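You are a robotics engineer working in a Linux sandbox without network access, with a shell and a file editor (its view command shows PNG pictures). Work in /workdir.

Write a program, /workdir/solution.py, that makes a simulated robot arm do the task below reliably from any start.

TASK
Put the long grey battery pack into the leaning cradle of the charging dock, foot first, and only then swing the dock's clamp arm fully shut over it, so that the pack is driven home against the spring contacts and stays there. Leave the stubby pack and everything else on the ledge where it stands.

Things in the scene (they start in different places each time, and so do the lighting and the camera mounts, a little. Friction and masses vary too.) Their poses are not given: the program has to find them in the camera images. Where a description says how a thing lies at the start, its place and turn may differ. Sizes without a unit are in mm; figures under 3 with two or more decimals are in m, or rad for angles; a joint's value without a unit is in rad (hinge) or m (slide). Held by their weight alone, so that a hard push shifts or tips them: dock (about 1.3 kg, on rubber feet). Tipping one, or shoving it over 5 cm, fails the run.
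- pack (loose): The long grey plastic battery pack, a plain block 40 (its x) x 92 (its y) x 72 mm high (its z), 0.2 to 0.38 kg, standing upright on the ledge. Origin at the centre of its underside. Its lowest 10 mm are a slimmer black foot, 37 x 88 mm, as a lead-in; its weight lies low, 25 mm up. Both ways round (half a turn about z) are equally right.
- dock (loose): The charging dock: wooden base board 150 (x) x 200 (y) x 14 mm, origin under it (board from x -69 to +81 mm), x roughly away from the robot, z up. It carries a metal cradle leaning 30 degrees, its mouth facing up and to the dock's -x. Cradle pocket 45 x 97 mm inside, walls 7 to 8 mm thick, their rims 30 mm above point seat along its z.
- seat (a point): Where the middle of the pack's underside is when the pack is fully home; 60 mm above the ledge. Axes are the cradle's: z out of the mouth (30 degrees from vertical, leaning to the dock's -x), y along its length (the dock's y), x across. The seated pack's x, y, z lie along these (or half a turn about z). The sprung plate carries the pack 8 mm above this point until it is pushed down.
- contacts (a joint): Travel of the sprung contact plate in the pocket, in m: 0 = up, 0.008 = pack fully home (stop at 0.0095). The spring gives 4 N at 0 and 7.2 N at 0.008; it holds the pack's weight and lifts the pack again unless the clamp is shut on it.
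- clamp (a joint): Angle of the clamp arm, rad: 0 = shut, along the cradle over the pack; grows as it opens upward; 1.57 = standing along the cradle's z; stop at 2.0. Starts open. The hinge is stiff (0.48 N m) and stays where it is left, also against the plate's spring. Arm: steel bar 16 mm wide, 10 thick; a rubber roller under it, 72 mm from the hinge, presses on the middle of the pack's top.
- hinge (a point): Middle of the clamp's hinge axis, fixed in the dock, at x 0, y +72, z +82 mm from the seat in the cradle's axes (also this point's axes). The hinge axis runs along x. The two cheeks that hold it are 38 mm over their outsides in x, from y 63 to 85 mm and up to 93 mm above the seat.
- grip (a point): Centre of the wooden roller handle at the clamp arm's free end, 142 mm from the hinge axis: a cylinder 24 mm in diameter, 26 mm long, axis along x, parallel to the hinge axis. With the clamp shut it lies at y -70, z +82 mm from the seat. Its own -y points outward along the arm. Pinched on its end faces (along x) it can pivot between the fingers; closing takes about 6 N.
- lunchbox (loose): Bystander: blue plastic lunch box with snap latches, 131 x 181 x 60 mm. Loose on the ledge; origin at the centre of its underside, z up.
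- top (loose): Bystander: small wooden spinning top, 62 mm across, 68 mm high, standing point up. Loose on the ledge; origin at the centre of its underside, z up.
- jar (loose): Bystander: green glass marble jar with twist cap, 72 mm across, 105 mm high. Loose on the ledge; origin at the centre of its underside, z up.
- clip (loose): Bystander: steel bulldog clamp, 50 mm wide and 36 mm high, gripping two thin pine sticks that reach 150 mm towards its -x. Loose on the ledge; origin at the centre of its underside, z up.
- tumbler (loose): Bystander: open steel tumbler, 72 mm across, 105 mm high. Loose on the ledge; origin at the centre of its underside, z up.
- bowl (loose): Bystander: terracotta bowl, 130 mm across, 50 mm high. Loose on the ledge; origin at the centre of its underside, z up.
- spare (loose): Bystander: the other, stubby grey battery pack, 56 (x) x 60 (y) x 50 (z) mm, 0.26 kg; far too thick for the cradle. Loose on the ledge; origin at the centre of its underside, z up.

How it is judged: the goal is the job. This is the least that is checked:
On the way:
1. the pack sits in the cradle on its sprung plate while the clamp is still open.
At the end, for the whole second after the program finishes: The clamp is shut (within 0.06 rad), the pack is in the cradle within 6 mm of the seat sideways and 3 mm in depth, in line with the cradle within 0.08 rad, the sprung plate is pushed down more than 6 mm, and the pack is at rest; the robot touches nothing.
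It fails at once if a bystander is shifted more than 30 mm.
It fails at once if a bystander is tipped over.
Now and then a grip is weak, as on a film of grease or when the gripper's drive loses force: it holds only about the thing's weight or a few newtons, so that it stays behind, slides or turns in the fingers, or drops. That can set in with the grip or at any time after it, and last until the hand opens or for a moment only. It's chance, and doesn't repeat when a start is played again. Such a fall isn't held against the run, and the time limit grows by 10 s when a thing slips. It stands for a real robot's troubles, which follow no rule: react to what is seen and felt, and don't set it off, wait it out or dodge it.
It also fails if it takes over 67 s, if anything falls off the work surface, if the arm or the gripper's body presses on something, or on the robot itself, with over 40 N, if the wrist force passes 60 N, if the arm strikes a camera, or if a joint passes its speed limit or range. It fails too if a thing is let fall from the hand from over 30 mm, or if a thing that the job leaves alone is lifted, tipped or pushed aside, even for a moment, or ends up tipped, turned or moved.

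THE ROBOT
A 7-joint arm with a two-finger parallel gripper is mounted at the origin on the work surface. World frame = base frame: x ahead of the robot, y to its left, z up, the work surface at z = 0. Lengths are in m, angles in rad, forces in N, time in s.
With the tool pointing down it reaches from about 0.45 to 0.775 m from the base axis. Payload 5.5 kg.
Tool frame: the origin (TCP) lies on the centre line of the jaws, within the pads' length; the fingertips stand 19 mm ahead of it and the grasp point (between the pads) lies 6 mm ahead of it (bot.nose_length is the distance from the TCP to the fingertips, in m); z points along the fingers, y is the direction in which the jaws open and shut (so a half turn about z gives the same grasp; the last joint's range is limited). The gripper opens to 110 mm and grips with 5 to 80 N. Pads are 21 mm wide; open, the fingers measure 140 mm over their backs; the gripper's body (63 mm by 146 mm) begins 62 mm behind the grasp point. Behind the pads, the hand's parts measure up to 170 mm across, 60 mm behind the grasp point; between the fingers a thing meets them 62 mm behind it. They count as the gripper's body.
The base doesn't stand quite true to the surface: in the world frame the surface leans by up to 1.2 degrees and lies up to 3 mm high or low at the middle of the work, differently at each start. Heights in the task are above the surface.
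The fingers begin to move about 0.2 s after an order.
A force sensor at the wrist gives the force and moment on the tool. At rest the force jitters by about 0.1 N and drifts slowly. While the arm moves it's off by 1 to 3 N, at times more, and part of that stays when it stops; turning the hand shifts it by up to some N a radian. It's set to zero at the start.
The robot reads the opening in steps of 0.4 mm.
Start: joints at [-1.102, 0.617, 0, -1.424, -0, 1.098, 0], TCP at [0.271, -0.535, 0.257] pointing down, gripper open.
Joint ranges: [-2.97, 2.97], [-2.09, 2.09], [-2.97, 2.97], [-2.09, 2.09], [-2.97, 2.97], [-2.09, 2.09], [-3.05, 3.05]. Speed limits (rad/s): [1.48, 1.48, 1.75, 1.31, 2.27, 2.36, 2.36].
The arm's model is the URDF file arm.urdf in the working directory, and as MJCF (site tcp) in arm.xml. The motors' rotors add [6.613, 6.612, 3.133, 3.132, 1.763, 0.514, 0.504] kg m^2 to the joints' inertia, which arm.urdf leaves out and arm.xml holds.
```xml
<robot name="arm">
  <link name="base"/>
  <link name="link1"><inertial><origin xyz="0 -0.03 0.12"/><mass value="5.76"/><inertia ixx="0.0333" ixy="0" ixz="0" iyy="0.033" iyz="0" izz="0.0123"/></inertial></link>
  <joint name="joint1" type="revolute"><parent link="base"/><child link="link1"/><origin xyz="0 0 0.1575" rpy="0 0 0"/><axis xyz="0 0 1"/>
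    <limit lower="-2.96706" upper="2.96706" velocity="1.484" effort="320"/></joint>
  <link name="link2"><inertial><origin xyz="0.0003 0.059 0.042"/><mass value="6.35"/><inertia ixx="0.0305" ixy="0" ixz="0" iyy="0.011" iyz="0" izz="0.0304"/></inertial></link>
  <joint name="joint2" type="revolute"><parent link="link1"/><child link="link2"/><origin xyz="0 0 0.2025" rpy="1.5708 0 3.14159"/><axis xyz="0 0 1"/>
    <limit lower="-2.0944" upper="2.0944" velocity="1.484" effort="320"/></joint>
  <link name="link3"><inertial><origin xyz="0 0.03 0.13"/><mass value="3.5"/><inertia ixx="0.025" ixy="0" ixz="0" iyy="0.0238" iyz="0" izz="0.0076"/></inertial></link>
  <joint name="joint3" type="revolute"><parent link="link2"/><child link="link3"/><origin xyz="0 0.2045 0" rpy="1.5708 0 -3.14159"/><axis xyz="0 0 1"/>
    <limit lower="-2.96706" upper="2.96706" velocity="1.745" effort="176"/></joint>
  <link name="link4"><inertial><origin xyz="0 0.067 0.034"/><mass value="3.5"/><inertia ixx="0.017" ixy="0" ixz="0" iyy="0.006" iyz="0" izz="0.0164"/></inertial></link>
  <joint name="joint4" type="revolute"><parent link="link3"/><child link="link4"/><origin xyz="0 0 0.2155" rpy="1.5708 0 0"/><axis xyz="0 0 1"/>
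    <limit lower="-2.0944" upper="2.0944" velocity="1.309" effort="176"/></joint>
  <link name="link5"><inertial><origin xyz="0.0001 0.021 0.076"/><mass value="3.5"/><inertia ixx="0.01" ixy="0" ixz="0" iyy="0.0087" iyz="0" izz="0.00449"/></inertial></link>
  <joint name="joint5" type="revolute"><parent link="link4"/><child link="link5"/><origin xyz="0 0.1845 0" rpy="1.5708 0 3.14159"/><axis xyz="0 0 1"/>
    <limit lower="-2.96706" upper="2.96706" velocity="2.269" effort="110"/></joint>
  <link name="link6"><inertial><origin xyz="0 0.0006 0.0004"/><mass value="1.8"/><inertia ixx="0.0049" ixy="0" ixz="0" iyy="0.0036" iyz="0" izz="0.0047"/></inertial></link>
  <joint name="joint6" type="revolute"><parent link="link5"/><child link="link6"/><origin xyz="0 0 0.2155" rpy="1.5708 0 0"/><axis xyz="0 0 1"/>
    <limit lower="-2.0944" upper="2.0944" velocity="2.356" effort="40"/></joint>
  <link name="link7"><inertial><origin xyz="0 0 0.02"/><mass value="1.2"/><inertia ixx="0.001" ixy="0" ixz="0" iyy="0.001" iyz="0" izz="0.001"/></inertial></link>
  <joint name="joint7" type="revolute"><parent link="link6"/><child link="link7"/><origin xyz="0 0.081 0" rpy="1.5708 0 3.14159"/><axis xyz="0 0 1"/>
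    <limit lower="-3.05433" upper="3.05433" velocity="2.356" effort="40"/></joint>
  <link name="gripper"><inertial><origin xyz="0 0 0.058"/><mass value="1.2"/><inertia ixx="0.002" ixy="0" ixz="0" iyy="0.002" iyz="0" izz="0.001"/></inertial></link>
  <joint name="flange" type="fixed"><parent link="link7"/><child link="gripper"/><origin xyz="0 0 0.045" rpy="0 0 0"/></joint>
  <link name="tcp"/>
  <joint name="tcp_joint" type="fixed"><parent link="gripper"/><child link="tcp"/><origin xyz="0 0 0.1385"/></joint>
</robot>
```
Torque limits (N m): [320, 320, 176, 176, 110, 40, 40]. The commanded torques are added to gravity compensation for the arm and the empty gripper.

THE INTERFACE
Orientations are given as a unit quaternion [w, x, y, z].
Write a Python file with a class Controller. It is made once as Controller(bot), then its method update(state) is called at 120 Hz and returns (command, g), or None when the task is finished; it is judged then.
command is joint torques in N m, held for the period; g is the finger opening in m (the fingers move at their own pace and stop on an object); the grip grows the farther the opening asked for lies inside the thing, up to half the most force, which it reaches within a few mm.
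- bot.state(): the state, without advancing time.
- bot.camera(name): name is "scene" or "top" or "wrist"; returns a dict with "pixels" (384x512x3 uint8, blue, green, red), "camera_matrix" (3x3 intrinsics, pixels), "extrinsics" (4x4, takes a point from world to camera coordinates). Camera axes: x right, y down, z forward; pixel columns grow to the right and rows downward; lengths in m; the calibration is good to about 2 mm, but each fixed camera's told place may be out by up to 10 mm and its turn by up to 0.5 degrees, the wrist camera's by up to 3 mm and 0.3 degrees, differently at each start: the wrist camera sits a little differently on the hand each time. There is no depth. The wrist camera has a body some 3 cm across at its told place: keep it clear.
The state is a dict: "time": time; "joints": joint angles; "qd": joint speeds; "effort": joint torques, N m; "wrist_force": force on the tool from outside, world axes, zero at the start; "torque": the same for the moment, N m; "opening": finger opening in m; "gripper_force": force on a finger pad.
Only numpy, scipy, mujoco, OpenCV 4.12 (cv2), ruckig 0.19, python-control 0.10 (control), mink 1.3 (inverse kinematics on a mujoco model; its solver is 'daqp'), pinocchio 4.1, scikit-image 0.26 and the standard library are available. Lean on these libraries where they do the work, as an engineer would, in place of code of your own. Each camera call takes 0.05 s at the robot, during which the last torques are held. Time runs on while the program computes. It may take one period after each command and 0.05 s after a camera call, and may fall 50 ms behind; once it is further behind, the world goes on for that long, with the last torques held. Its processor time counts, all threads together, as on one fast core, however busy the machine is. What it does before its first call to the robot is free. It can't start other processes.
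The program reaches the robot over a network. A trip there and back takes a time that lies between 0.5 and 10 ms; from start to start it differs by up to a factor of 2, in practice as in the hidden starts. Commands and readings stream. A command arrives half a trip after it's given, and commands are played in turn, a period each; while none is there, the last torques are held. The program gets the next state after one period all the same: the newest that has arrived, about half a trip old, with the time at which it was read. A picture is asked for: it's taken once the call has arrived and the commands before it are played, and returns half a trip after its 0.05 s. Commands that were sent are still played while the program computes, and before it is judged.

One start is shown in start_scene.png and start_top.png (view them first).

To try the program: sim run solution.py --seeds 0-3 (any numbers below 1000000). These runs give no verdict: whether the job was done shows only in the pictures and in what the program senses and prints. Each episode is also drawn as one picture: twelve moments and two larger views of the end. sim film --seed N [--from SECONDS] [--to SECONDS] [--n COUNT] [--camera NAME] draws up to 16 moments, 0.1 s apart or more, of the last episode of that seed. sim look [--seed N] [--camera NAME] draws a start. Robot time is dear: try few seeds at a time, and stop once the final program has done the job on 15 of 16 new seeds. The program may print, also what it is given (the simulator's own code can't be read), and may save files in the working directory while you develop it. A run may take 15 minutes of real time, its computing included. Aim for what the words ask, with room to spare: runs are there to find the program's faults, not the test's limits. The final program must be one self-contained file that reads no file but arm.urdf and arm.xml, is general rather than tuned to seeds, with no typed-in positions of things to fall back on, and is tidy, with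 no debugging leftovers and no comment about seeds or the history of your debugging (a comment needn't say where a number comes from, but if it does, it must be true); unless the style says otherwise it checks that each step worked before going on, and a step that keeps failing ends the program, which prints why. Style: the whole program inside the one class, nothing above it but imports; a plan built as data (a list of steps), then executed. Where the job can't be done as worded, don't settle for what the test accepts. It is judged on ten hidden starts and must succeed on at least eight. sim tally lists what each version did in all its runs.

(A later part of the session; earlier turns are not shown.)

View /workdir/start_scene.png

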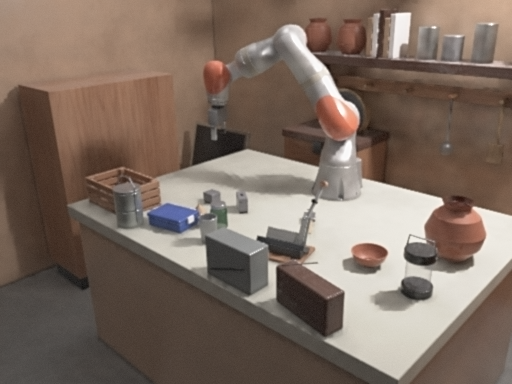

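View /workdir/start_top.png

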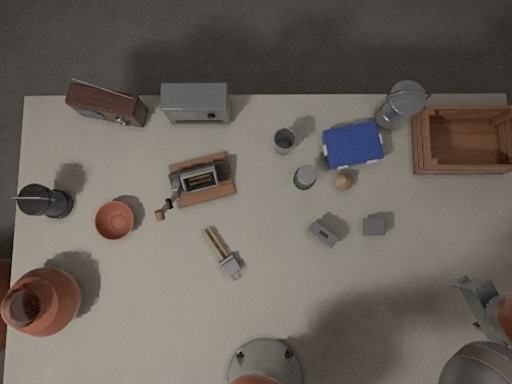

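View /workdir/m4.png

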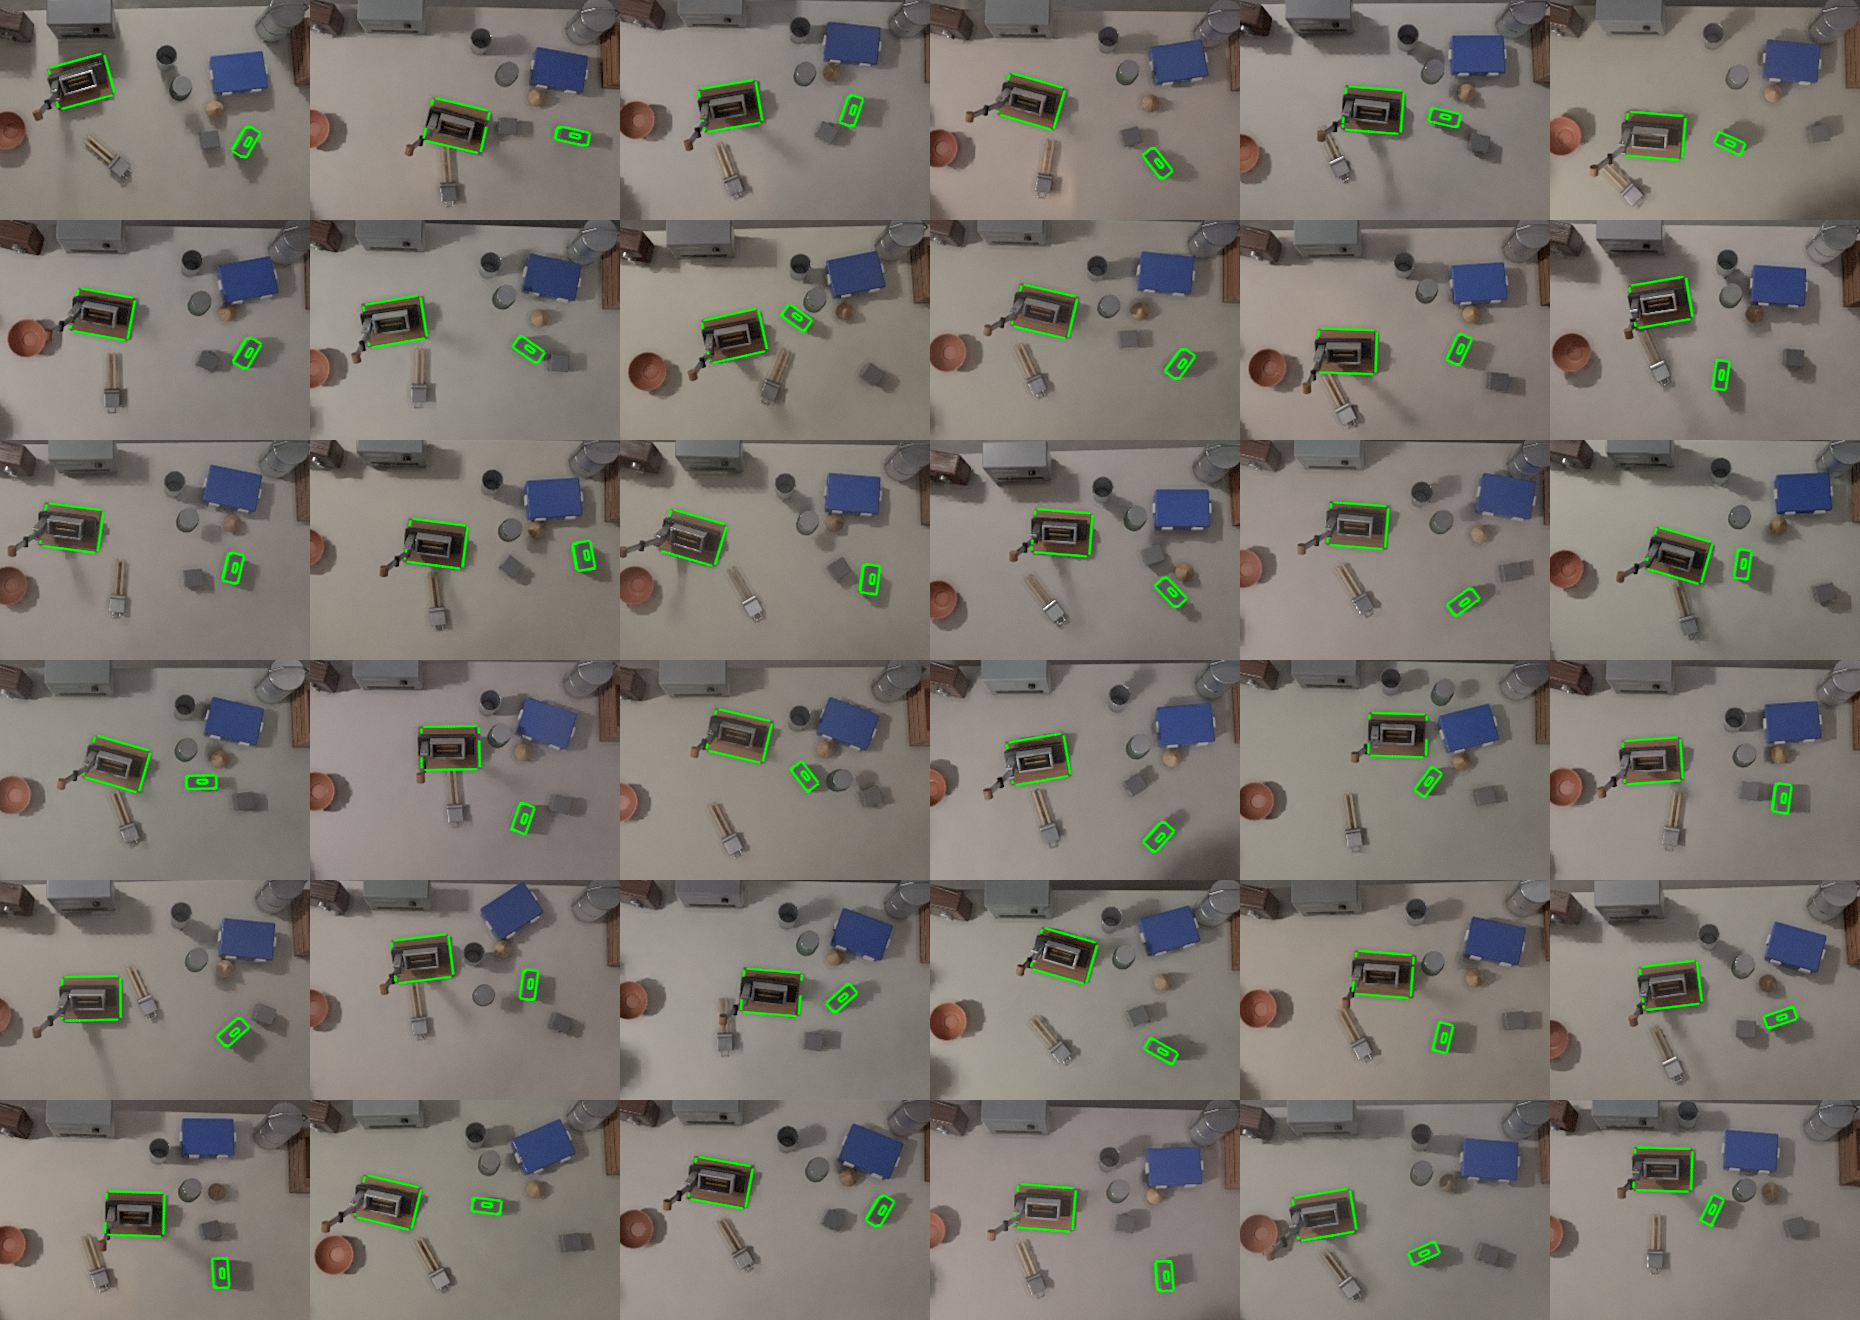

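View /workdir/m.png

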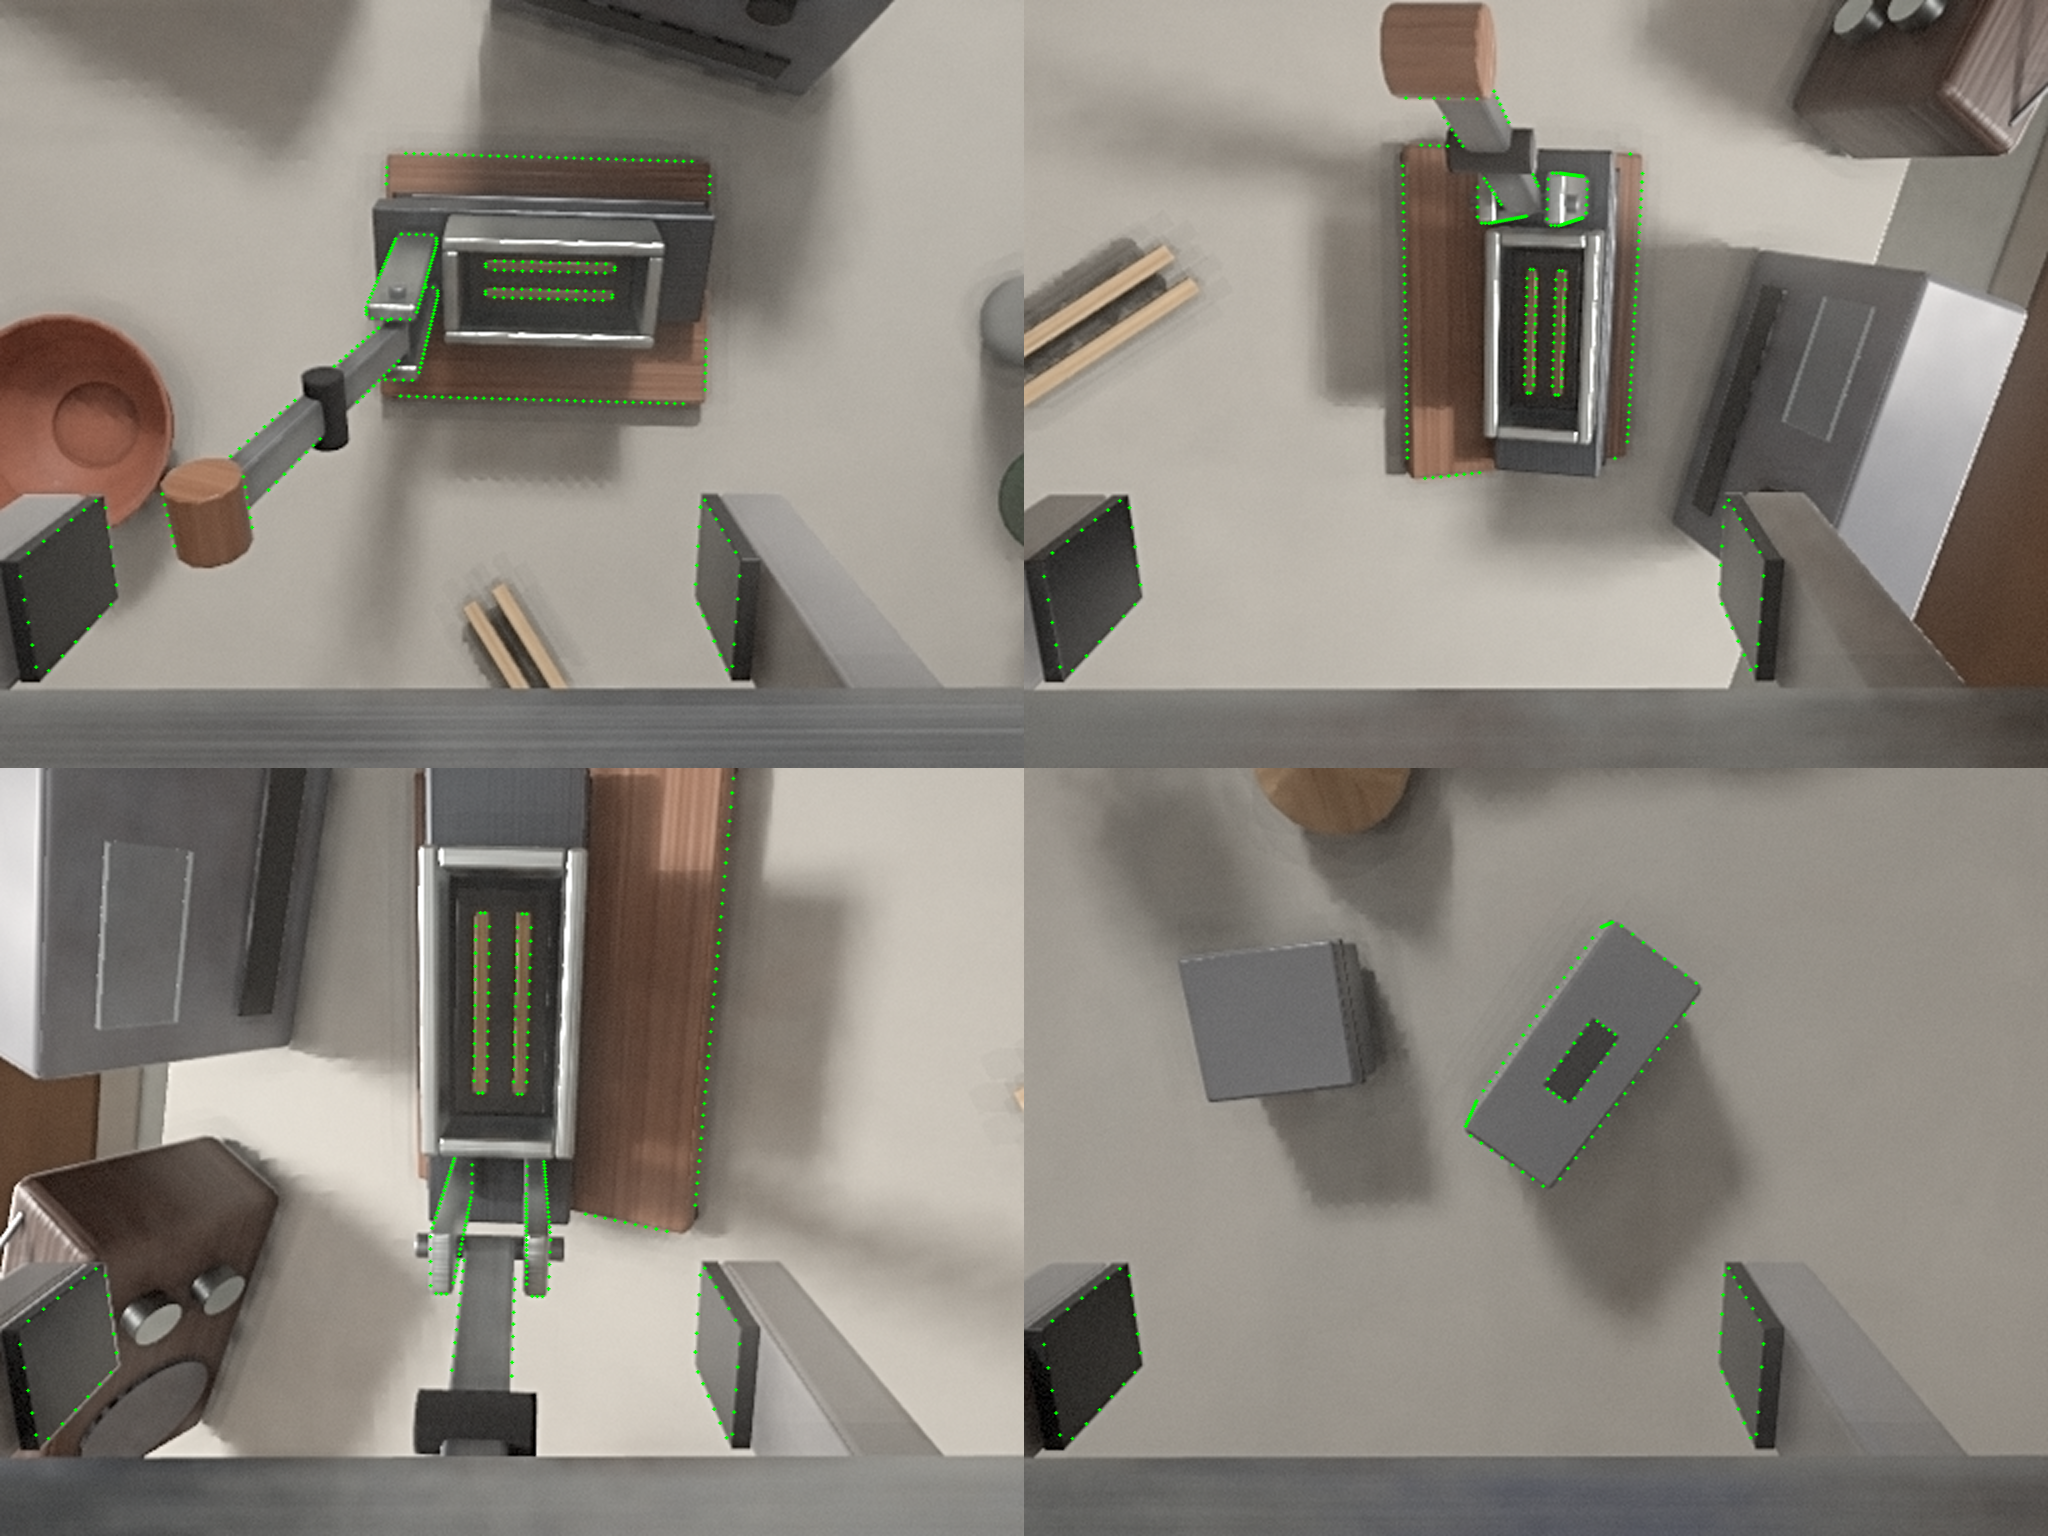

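```bash
cd /workdir; python - <<'E'
s=open('solution.py').read()
a=s.index("    def _choose_grasp"); b=s.index("    def _plan_swing")
s=s[:a]+'''    def _choose_grasp(self):
        """The most upright grasp that can be reached and inserted, and the joints above it."""
        options = []
        for tilt in np.linspace(-0.7, 0.5, 25):
            hand = self._hand_pose(np.eye(4), (0, 0, self.GRASP_HEIGHT), tilt)
            home, slack = self._pocket_pose(np.linalg.inv(hand), self.PLATE_HEIGHT)
            entry, _ = self._pocket_pose(np.linalg.inv(hand), self.ENTRY_HEIGHT)
            grasps = [self.poses["pack"] @ self._pose(turn=(0, 0, turn)) @ hand for turn in (0, np.pi)]
            grasps = [grasp for grasp in grasps if self._in_reach(self._raised(grasp, 0.05))]
            if grasps and min(self._clamp_clearance(home), self._clamp_clearance(entry)) > 0.012:
                cost = tilt ** 2 + 3 * slack ** 2 + 20 * max(slack - 0.19, 0)
                options.append((cost, entry, grasps))
        self._require(options, "no grasp suits both the pack and the cradle")
        _, entry, grasps = min(options, key=lambda option: option[0])
        goal = self._joints_for(entry)
        choices = [(grasp, self._joints_for(self._raised(grasp, 0.085))) for grasp in grasps]
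        return min(choices, key=lambda choice: abs(choice[1] - goal).max())

'''+s[b:]
s=s.replace("self.RIM_HEIGHT + 0.006","self.ENTRY_HEIGHT").replace("    RIM_HEIGHT = 0.030\n","    RIM_HEIGHT = 0.030\n    ENTRY_HEIGHT = 0.036\n")
open('solution.py','w').write(s)
E
cat > dev/dry.py <<'E'
from off import *
import itertools,multiprocessing as mp
BOX=np.array(list(itertools.product((-.032,.032),(-.085,.085),(-.054,-.14))))
class D(Controller):
    def _shoot(s,c): yield from s._wait(.25)
    def _spot_dock(s,*a): return 1,s.T['dock']; yield
    def _spot_packs(s,*a): return [s.T['pack']]; yield
    def _refine(s,v,b,*a): yield from s._wait(.2); return dict.fromkeys(b,1)
    def _find_clamp(s,v): s.poses['clamp']=s._pose(turn=(-s.ang,0,0)); yield
    def _pinch_handle(s): s.ang=0; s.pin=True; yield from s._wait(1)
    def _measure_hold(s): yield from s._wait(.5); return s.poses['pack']
    def _choose_grasp(s):
        g,a=super()._choose_grasp(); s.info['tilt']=round(np.degrees(np.arcsin((np.linalg.inv(g)@s.poses['pack'])[0,2]))); return g,a
    def _plan_swing(s):
        t=time.time(); A=super()._plan_swing(); C=np.linalg.inv(s._frame('cradle')); s.info['sw']=[round(np.degrees(np.arctan2(-(C@a)[1,2],-(C@a)[2,2]))) for a in (A[0],A[-1])]+[round(time.time()-t,2)]; return A
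def one(i):
    r=np.random.default_rng(i); c=D(Bot()); c.info={}; c.pin=False
    while True:
        d=r.uniform([.48,-.03,-.33],[.72,.3,.33]); p=r.uniform([.33,-.42,0],[.62,-.03,np.pi])
        if np.hypot(*p[:2])>.425 and np.hypot(*d[:2])>.5 and d[1]-p[1]>.17: break
    c.T=dict(dock=c._pose((*d[:2],0),(0,0,d[2])),pack=c._pose((*p[:2],0),(0,0,p[2]))); a0=c.ang=r.uniform(1.5,2)
    n=0; cl=1; low=1; v=0; acc=0; mg=9; import io,contextlib; o=io.StringIO()
    with contextlib.redirect_stdout(o):
      for _ in c.program:
        n+=1; c.state=dict(time=n/120,joints=c.q,opening=max(c.jaws,.04),gripper_force=30); v=max(v,abs(c.qd/c.SPEED_LIMITS).max()); acc=max(acc,abs(c.qdd).max()); mg=min(mg,(c.model.jnt_range[:,1]-abs(c.q)).min())
        if n%6==0:
            T=c._tool(); low=min(low,c._apply(T,BOX)[:,2].min())
            if not c.pin and n>100:
                c.poses['clamp']=c._pose(turn=(-a0,0,0)); x=c._clamp_clearance(T)
                if x<cl: cl=x; c.info['tc']=round(n/120,1)
    return f"{i} {d} {p} a{a0:.2f} t{n/120:.0f} cl{cl*1e3:.0f} low{low*1e3:.0f} v{v:.2f} acc{acc:.0f} mg{mg:.3f} {c.info} {o.getvalue()[:90].splitlines()[0] if 'fail' in o.getvalue() else ''}"
if __name__=='__main__':
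    for l in mp.Pool(4).map(one,range(int(sys.argv[1]))): print(l)
E
OMP_NUM_THREADS=1 python dev/dry.py 60
```

```text
0 [0.63 0.21 0.03] [ 0.6  -0.1   0.01] a1.93 t33 cl26 low113 v0.75 acc7 mg0.120 {'tc': 19.4, 'tilt': 0, 'sw': [23, -1, 0.0]} 
1 [ 0.6   0.28 -0.23] [ 0.61 -0.3   1.33] a1.91 t36 cl-4 low113 v0.75 acc7 mg0.030 {'tc': 21.7, 'tilt': 0, 'sw': [23, -1, 0.0]} 
2 [ 0.53 -0.01 -0.15] [ 0.52 -0.2   0.47] a1.72 t32 cl27 low87 v0.75 acc7 mg0.030 {'tc': 20.2, 'tilt': 32, 'sw': [63, 45, 0.03]} 
3 [0.5  0.05 0.2 ] [ 0.5  -0.38  1.36] a1.74 t35 cl28 low93 v0.75 acc7 mg0.046 {'tc': 21.4, 'tilt': 26, 'sw': [-80, -32, 0.03]} 
4 [0.58 0.23 0.32] [ 0.44 -0.04  2.92] a1.59 t34 cl-19 low111 v0.75 acc7 mg0.062 {'tc': 18.3, 'tilt': 3, 'sw': [34, 4, 0.0]} 
5 [0.67 0.24 0.01] [ 0.41 -0.4   1.2 ] a1.70 t35 cl-12 low113 v0.75 acc7 mg0.278 {'tc': 21.3, 'tilt': 0, 'sw': [23, -1, 0.0]} 
6 [0.64 0.08 0.12] [ 0.37 -0.4   2.67] a1.50 t34 cl-23 low110 v0.75 acc7 mg0.074 {'tc': 18.3, 'tilt': 6, 'sw': [23, -1, 0.0]} 
7 [0.63 0.27 0.18] [ 0.4  -0.3   2.74] a1.50 t34 cl-24 low110 v0.75 acc7 mg0.198 {'tc': 18.4, 'tilt': 6, 'sw': [23, -1, 0.0]} 
8 [ 0.56  0.3  -0.12] [ 0.56 -0.08  1.23] a1.72 t34 cl-1 low113 v0.75 acc7 mg0.030 {'tc': 21.1, 'tilt': 0, 'sw': [23, -1, 0.0]} 
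9 [0.69 0.06 0.07] [ 0.56 -0.14  2.88] a1.93 t34 cl2 low113 v0.75 acc7 mg0.209 {'tc': 20.2, 'tilt': 0, 'sw': [23, -1, 0.0]} 
10 [0.71 0.04 0.22] [ 0.37 -0.22  0.43] a1.84 t32 cl19 low113 v0.75 acc7 mg0.065 {'tc': 19.6, 'tilt': 0, 'sw': [23, -1, 0.0]} 
11 [0.51 0.13 0.07] [ 0.34 -0.36  2.92] a1.54 t33 cl-25 low81 v0.75 acc7 mg0.030 {'tc': 19.3, 'tilt': 37, 'sw': [52, 46, 0.03]} 
12 [ 0.54  0.28 -0.21] [ 0.38 -0.28  0.72] a1.84 t35 cl4 low113 v0.75 acc7 mg0.030 {'tc': 21.6, 'tilt': 0, 'sw': [23, -1, 0.0]} 
13 [0.69 0.25 0.21] [ 0.41 -0.39  2.97] a1.81 t35 cl-3 low113 v0.75 acc7 mg0.359 {'tc': 20.4, 'tilt': 0, 'sw': [23, -1, 0.0]} 
14 [0.68 0.09 0.13] [ 0.58 -0.17  1.72] a1.88 t36 cl-3 low113 v0.75 acc7 mg0.182 {'tc': 21.4, 'tilt': 0, 'sw': [23, -1, 0.0]} 
15 [ 0.65  0.08 -0.03] [ 0.61 -0.12  2.65] a1.78 t34 cl-10 low113 v0.75 acc7 mg0.131 {'tc': 20.3, 'tilt': 0, 'sw': [23, -1, 0.0]} 
16 [ 0.62  0.11 -0.27] [ 0.43 -0.18  0.07] a1.94 t33 cl24 low113 v0.75 acc7 mg0.048 {'tc': 19.6, 'tilt': 0, 'sw': [23, -1, 0.0]} 
17 [0.68 0.02 0.04] [ 0.44 -0.34  1.21] a1.71 t35 cl-12 low113 v0.75 acc7 mg0.176 {'tc': 21.6, 'tilt': 0, 'sw': [23, -1, 0.0]} 
18 [ 0.63  0.16 -0.02] [ 0.37 -0.3   2.31] a1.95 t34 cl5 low113 v0.75 acc7 mg0.106 {'tc': 20.2, 'tilt': 0, 'sw': [23, -1, 0.0]} 
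19 [ 0.58  0.28 -0.15] [ 0.35 -0.3   2.26] a1.89 t35 cl1 low113 v0.75 acc7 mg0.042 {'tc': 20.5, 'tilt': 0, 'sw': [23, -1, 0.0]} 
20 [ 0.55  0.12 -0.25] [ 0.48 -0.26  0.23] a1.55 t32 cl-9 low111 v0.75 acc7 mg0.030 {'tc': 20.0, 'tilt': 3, 'sw': [23, 23, 0.01]} 
21 [0.58 0.01 0.3 ] [ 0.53 -0.34  2.11] a2.00 t36 cl2 low113 v0.75 acc7 mg0.044 {'tc': 21.5, 'tilt': 0, 'sw': [-52, 3, 0.01]} 
22 [ 0.57  0.04 -0.27] [ 0.52 -0.24  3.1 ] a1.93 t34 cl7 low111 v0.75 acc7 mg0.030 {'tc': 19.9, 'tilt': -3, 'sw': [40, 22, 0.02]} 
23 [0.53 0.04 0.14] [ 0.47 -0.26  1.1 ] a1.53 t33 cl-6 low105 v0.75 acc7 mg0.042 {'tc': 20.2, 'tilt': 11, 'sw': [-74, -26, 0.02]} 
24 [0.56 0.1  0.05] [ 0.48 -0.2   1.79] a1.94 t35 cl8 low110 v0.75 acc7 mg0.030 {'tc': 21.6, 'tilt': -3, 'sw': [46, 34, 0.02]} 
25 [ 0.52 -0.03 -0.19] [ 0.44 -0.42  0.61] a2.00 t33 cl24 low100 v0.75 acc7 mg0.030 {'tc': 18.8, 'tilt': -14, 'sw': [69, 45, 0.03]} 
26 [0.63 0.03 0.04] [ 0.38 -0.22  1.07] a1.98 t36 cl4 low113 v0.75 acc7 mg0.030 {'tc': 22.1, 'tilt': 0, 'sw': [34, -2, 0.0]} 
27 [ 0.69  0.27 -0.13] [ 0.43 -0.13  0.84] a1.89 t33 cl13 low113 v0.75 acc7 mg0.117 {'tc': 20.6, 'tilt': 0, 'sw': [23, -1, 0.0]} 
28 [0.68 0.26 0.18] [ 0.34 -0.4   1.03] a1.94 t36 cl6 low113 v0.75 acc7 mg0.245 {'tc': 21.7, 'tilt': 0, 'sw': [23, -1, 0.0]} 
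29 [0.49 0.14 0.01] [ 0.41 -0.37  0.07] a1.70 t32 cl9 low99 v0.75 acc7 mg0.030 {'tc': 20.2, 'tilt': -6, 'sw': [52, 46, 0.03]} 
30 [ 0.54  0.11 -0.27] [ 0.5  -0.11  2.73] a1.66 t33 cl-12 low113 v0.75 acc7 mg0.030 {'tc': 19.9, 'tilt': 0, 'sw': [40, 22, 0.02]} 
31 [ 0.65  0.04 -0.05] [ 0.36 -0.31  0.95] a1.51 t35 cl-23 low110 v0.75 acc7 mg0.030 {'tc': 19.6, 'tilt': 6, 'sw': [23, -1, 0.0]} 
32 [ 0.52  0.16 -0.08] [ 0.42 -0.15  3.05] a1.98 t34 cl22 low110 v0.75 acc7 mg0.030 {'tc': 20.3, 'tilt': -6, 'sw': [46, 28, 0.02]} 
33 [0.59 0.16 0.27] [ 0.4  -0.19  1.13] a1.88 t33 cl19 low113 v0.75 acc7 mg0.021 {'tc': 20.6, 'tilt': 0, 'sw': [57, 15, 0.01]} 
34 [ 0.48  0.26 -0.17] [ 0.52 -0.23  2.48] a1.94 t34 cl5 low113 v0.75 acc7 mg0.030 {'tc': 20.2, 'tilt': 0, 'sw': [23, 17, 0.01]} 
35 [0.56 0.12 0.29] [ 0.6  -0.38  0.  ] a1.73 t33 cl-1 low106 v0.75 acc7 mg0.030 {'tc': 20.6, 'tilt': 3, 'sw': [69, 39, 0.02]} 
36 [0.52 0.1  0.26] [ 0.45 -0.15  1.61] a1.77 t34 cl18 low108 v0.75 acc7 mg0.042 {'tc': 20.8, 'tilt': 9, 'sw': [-74, -26, 0.03]} 
37 [ 0.65  0.19 -0.28] [ 0.53 -0.3   1.41] a1.99 t35 cl5 low113 v0.75 acc7 mg0.133 {'tc': 21.1, 'tilt': 0, 'sw': [23, -1, 0.0]} 
38 [ 0.68  0.13 -0.04] [ 0.47 -0.37  0.23] a1.87 t33 cl21 low113 v0.75 acc7 mg0.224 {'tc': 19.9, 'tilt': 0, 'sw': [23, -1, 0.0]} 
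39 [ 0.6   0.15 -0.24] [ 0.42 -0.19  2.49] a1.58 t33 cl-19 low111 v0.75 acc7 mg0.052 {'tc': 17.4, 'tilt': 3, 'sw': [23, -1, 0.0]} 
40 [0.59 0.08 0.07] [ 0.54 -0.38  0.34] a1.82 t33 cl10 low113 v0.75 acc7 mg0.030 {'tc': 20.2, 'tilt': 0, 'sw': [46, 22, 0.01]} 
41 [ 0.71  0.22 -0.25] [ 0.57 -0.09  1.1 ] a1.76 t33 cl-4 low113 v0.75 acc7 mg0.241 {'tc': 20.7, 'tilt': 0, 'sw': [23, -1, 0.0]} 
42 [0.67 0.11 0.24] [ 0.53 -0.38  3.07] a1.88 t34 cl-4 low113 v0.75 acc7 mg0.136 {'tc': 20.4, 'tilt': 0, 'sw': [23, -1, 0.0]} 
43 [ 0.64 -0.02 -0.32] [ 0.57 -0.19  0.71] a1.88 t33 cl19 low113 v0.75 acc7 mg0.053 {'tc': 19.8, 'tilt': 0, 'sw': [23, -1, 0.0]} 
44 [ 0.51  0.06 -0.06] [ 0.61 -0.36  2.69] a1.58 t33 cl-24 low78 v0.75 acc7 mg0.030 {'tc': 18.3, 'tilt': 40, 'sw': [69, 45, 0.03]} 
45 [0.62 0.14 0.17] [ 0.57 -0.22  2.45] a1.90 t35 cl-2 low113 v0.75 acc7 mg0.062 {'tc': 20.7, 'tilt': 0, 'sw': [29, -1, 0.0]} 
46 [0.63 0.23 0.01] [ 0.55 -0.08  1.57] a1.90 t35 cl0 low113 v0.75 acc7 mg0.049 {'tc': 21.3, 'tilt': 0, 'sw': [23, -1, 0.0]} 
47 [0.61 0.24 0.07] [ 0.46 -0.3   2.24] a1.95 t35 cl5 low113 v0.75 acc7 mg0.115 {'tc': 20.4, 'tilt': 0, 'sw': [23, -1, 0.0]} 
48 [0.57 0.17 0.01] [ 0.53 -0.17  2.71] a1.79 t34 cl-8 low113 v0.75 acc7 mg0.030 {'tc': 20.2, 'tilt': 0, 'sw': [29, 17, 0.01]} 
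49 [ 0.57  0.17 -0.07] [ 0.51 -0.16  0.04] a1.89 t33 cl19 low113 v0.75 acc7 mg0.029 {'tc': 19.8, 'tilt': 0, 'sw': [23, 17, 0.01]} 
50 [0.67 0.25 0.03] [ 0.61 -0.33  2.03] a1.53 t34 cl-20 low110 v0.75 acc7 mg0.275 {'tc': 18.6, 'tilt': 6, 'sw': [23, -1, 0.0]} 
51 [ 0.67  0.21 -0.05] [ 0.47 -0.07  2.48] a1.58 t34 cl-19 low111 v0.75 acc7 mg0.174 {'tc': 17.8, 'tilt': 3, 'sw': [23, -1, 0.0]} 
52 [ 0.66 -0.01 -0.  ] [ 0.58 -0.26  2.44] a1.77 t34 cl-11 low113 v0.75 acc7 mg0.119 {'tc': 20.4, 'tilt': 0, 'sw': [23, -1, 0.0]} 
53 [ 0.48  0.21 -0.11] [ 0.6  -0.38  2.09] a1.91 t35 cl23 low108 v0.75 acc7 mg0.030 {'tc': 21.5, 'tilt': -9, 'sw': [34, 28, 0.02]} 
54 [ 0.53  0.14 -0.28] [ 0.5  -0.39  1.43] a1.83 t35 cl4 low111 v0.75 acc7 mg0.030 {'tc': 21.2, 'tilt': -3, 'sw': [23, 23, 0.02]} 
55 [ 0.68  0.26 -0.19] [ 0.4  -0.23  2.37] a1.85 t34 cl-8 low113 v0.75 acc7 mg0.136 {'tc': 20.4, 'tilt': 0, 'sw': [23, -1, 0.0]} 
56 [ 0.65 -0.02  0.32] [ 0.54 -0.21  0.74] a1.80 t32 cl7 low113 v0.75 acc7 mg0.088 {'tc': 19.4, 'tilt': 0, 'sw': [-17, 1, 0.0]} 
57 [0.64 0.12 0.23] [ 0.43 -0.27  0.49] a1.71 t32 cl1 low113 v0.75 acc7 mg0.091 {'tc': 19.9, 'tilt': 0, 'sw': [23, -1, 0.0]} 
58 [0.55 0.02 0.02] [ 0.6  -0.21  0.85] a1.98 t33 cl40 low100 v0.75 acc7 mg0.030 {'tc': 18.4, 'tilt': 0, 'sw': [63, 45, 0.03]} 
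59 [ 0.62  0.24 -0.25] [ 0.44 -0.35  0.5 ] a1.50 t34 cl-12 low110 v0.75 acc7 mg0.055 {'tc': 21.0, 'tilt': 6, 'sw': [23, -1, 0.0]}
```

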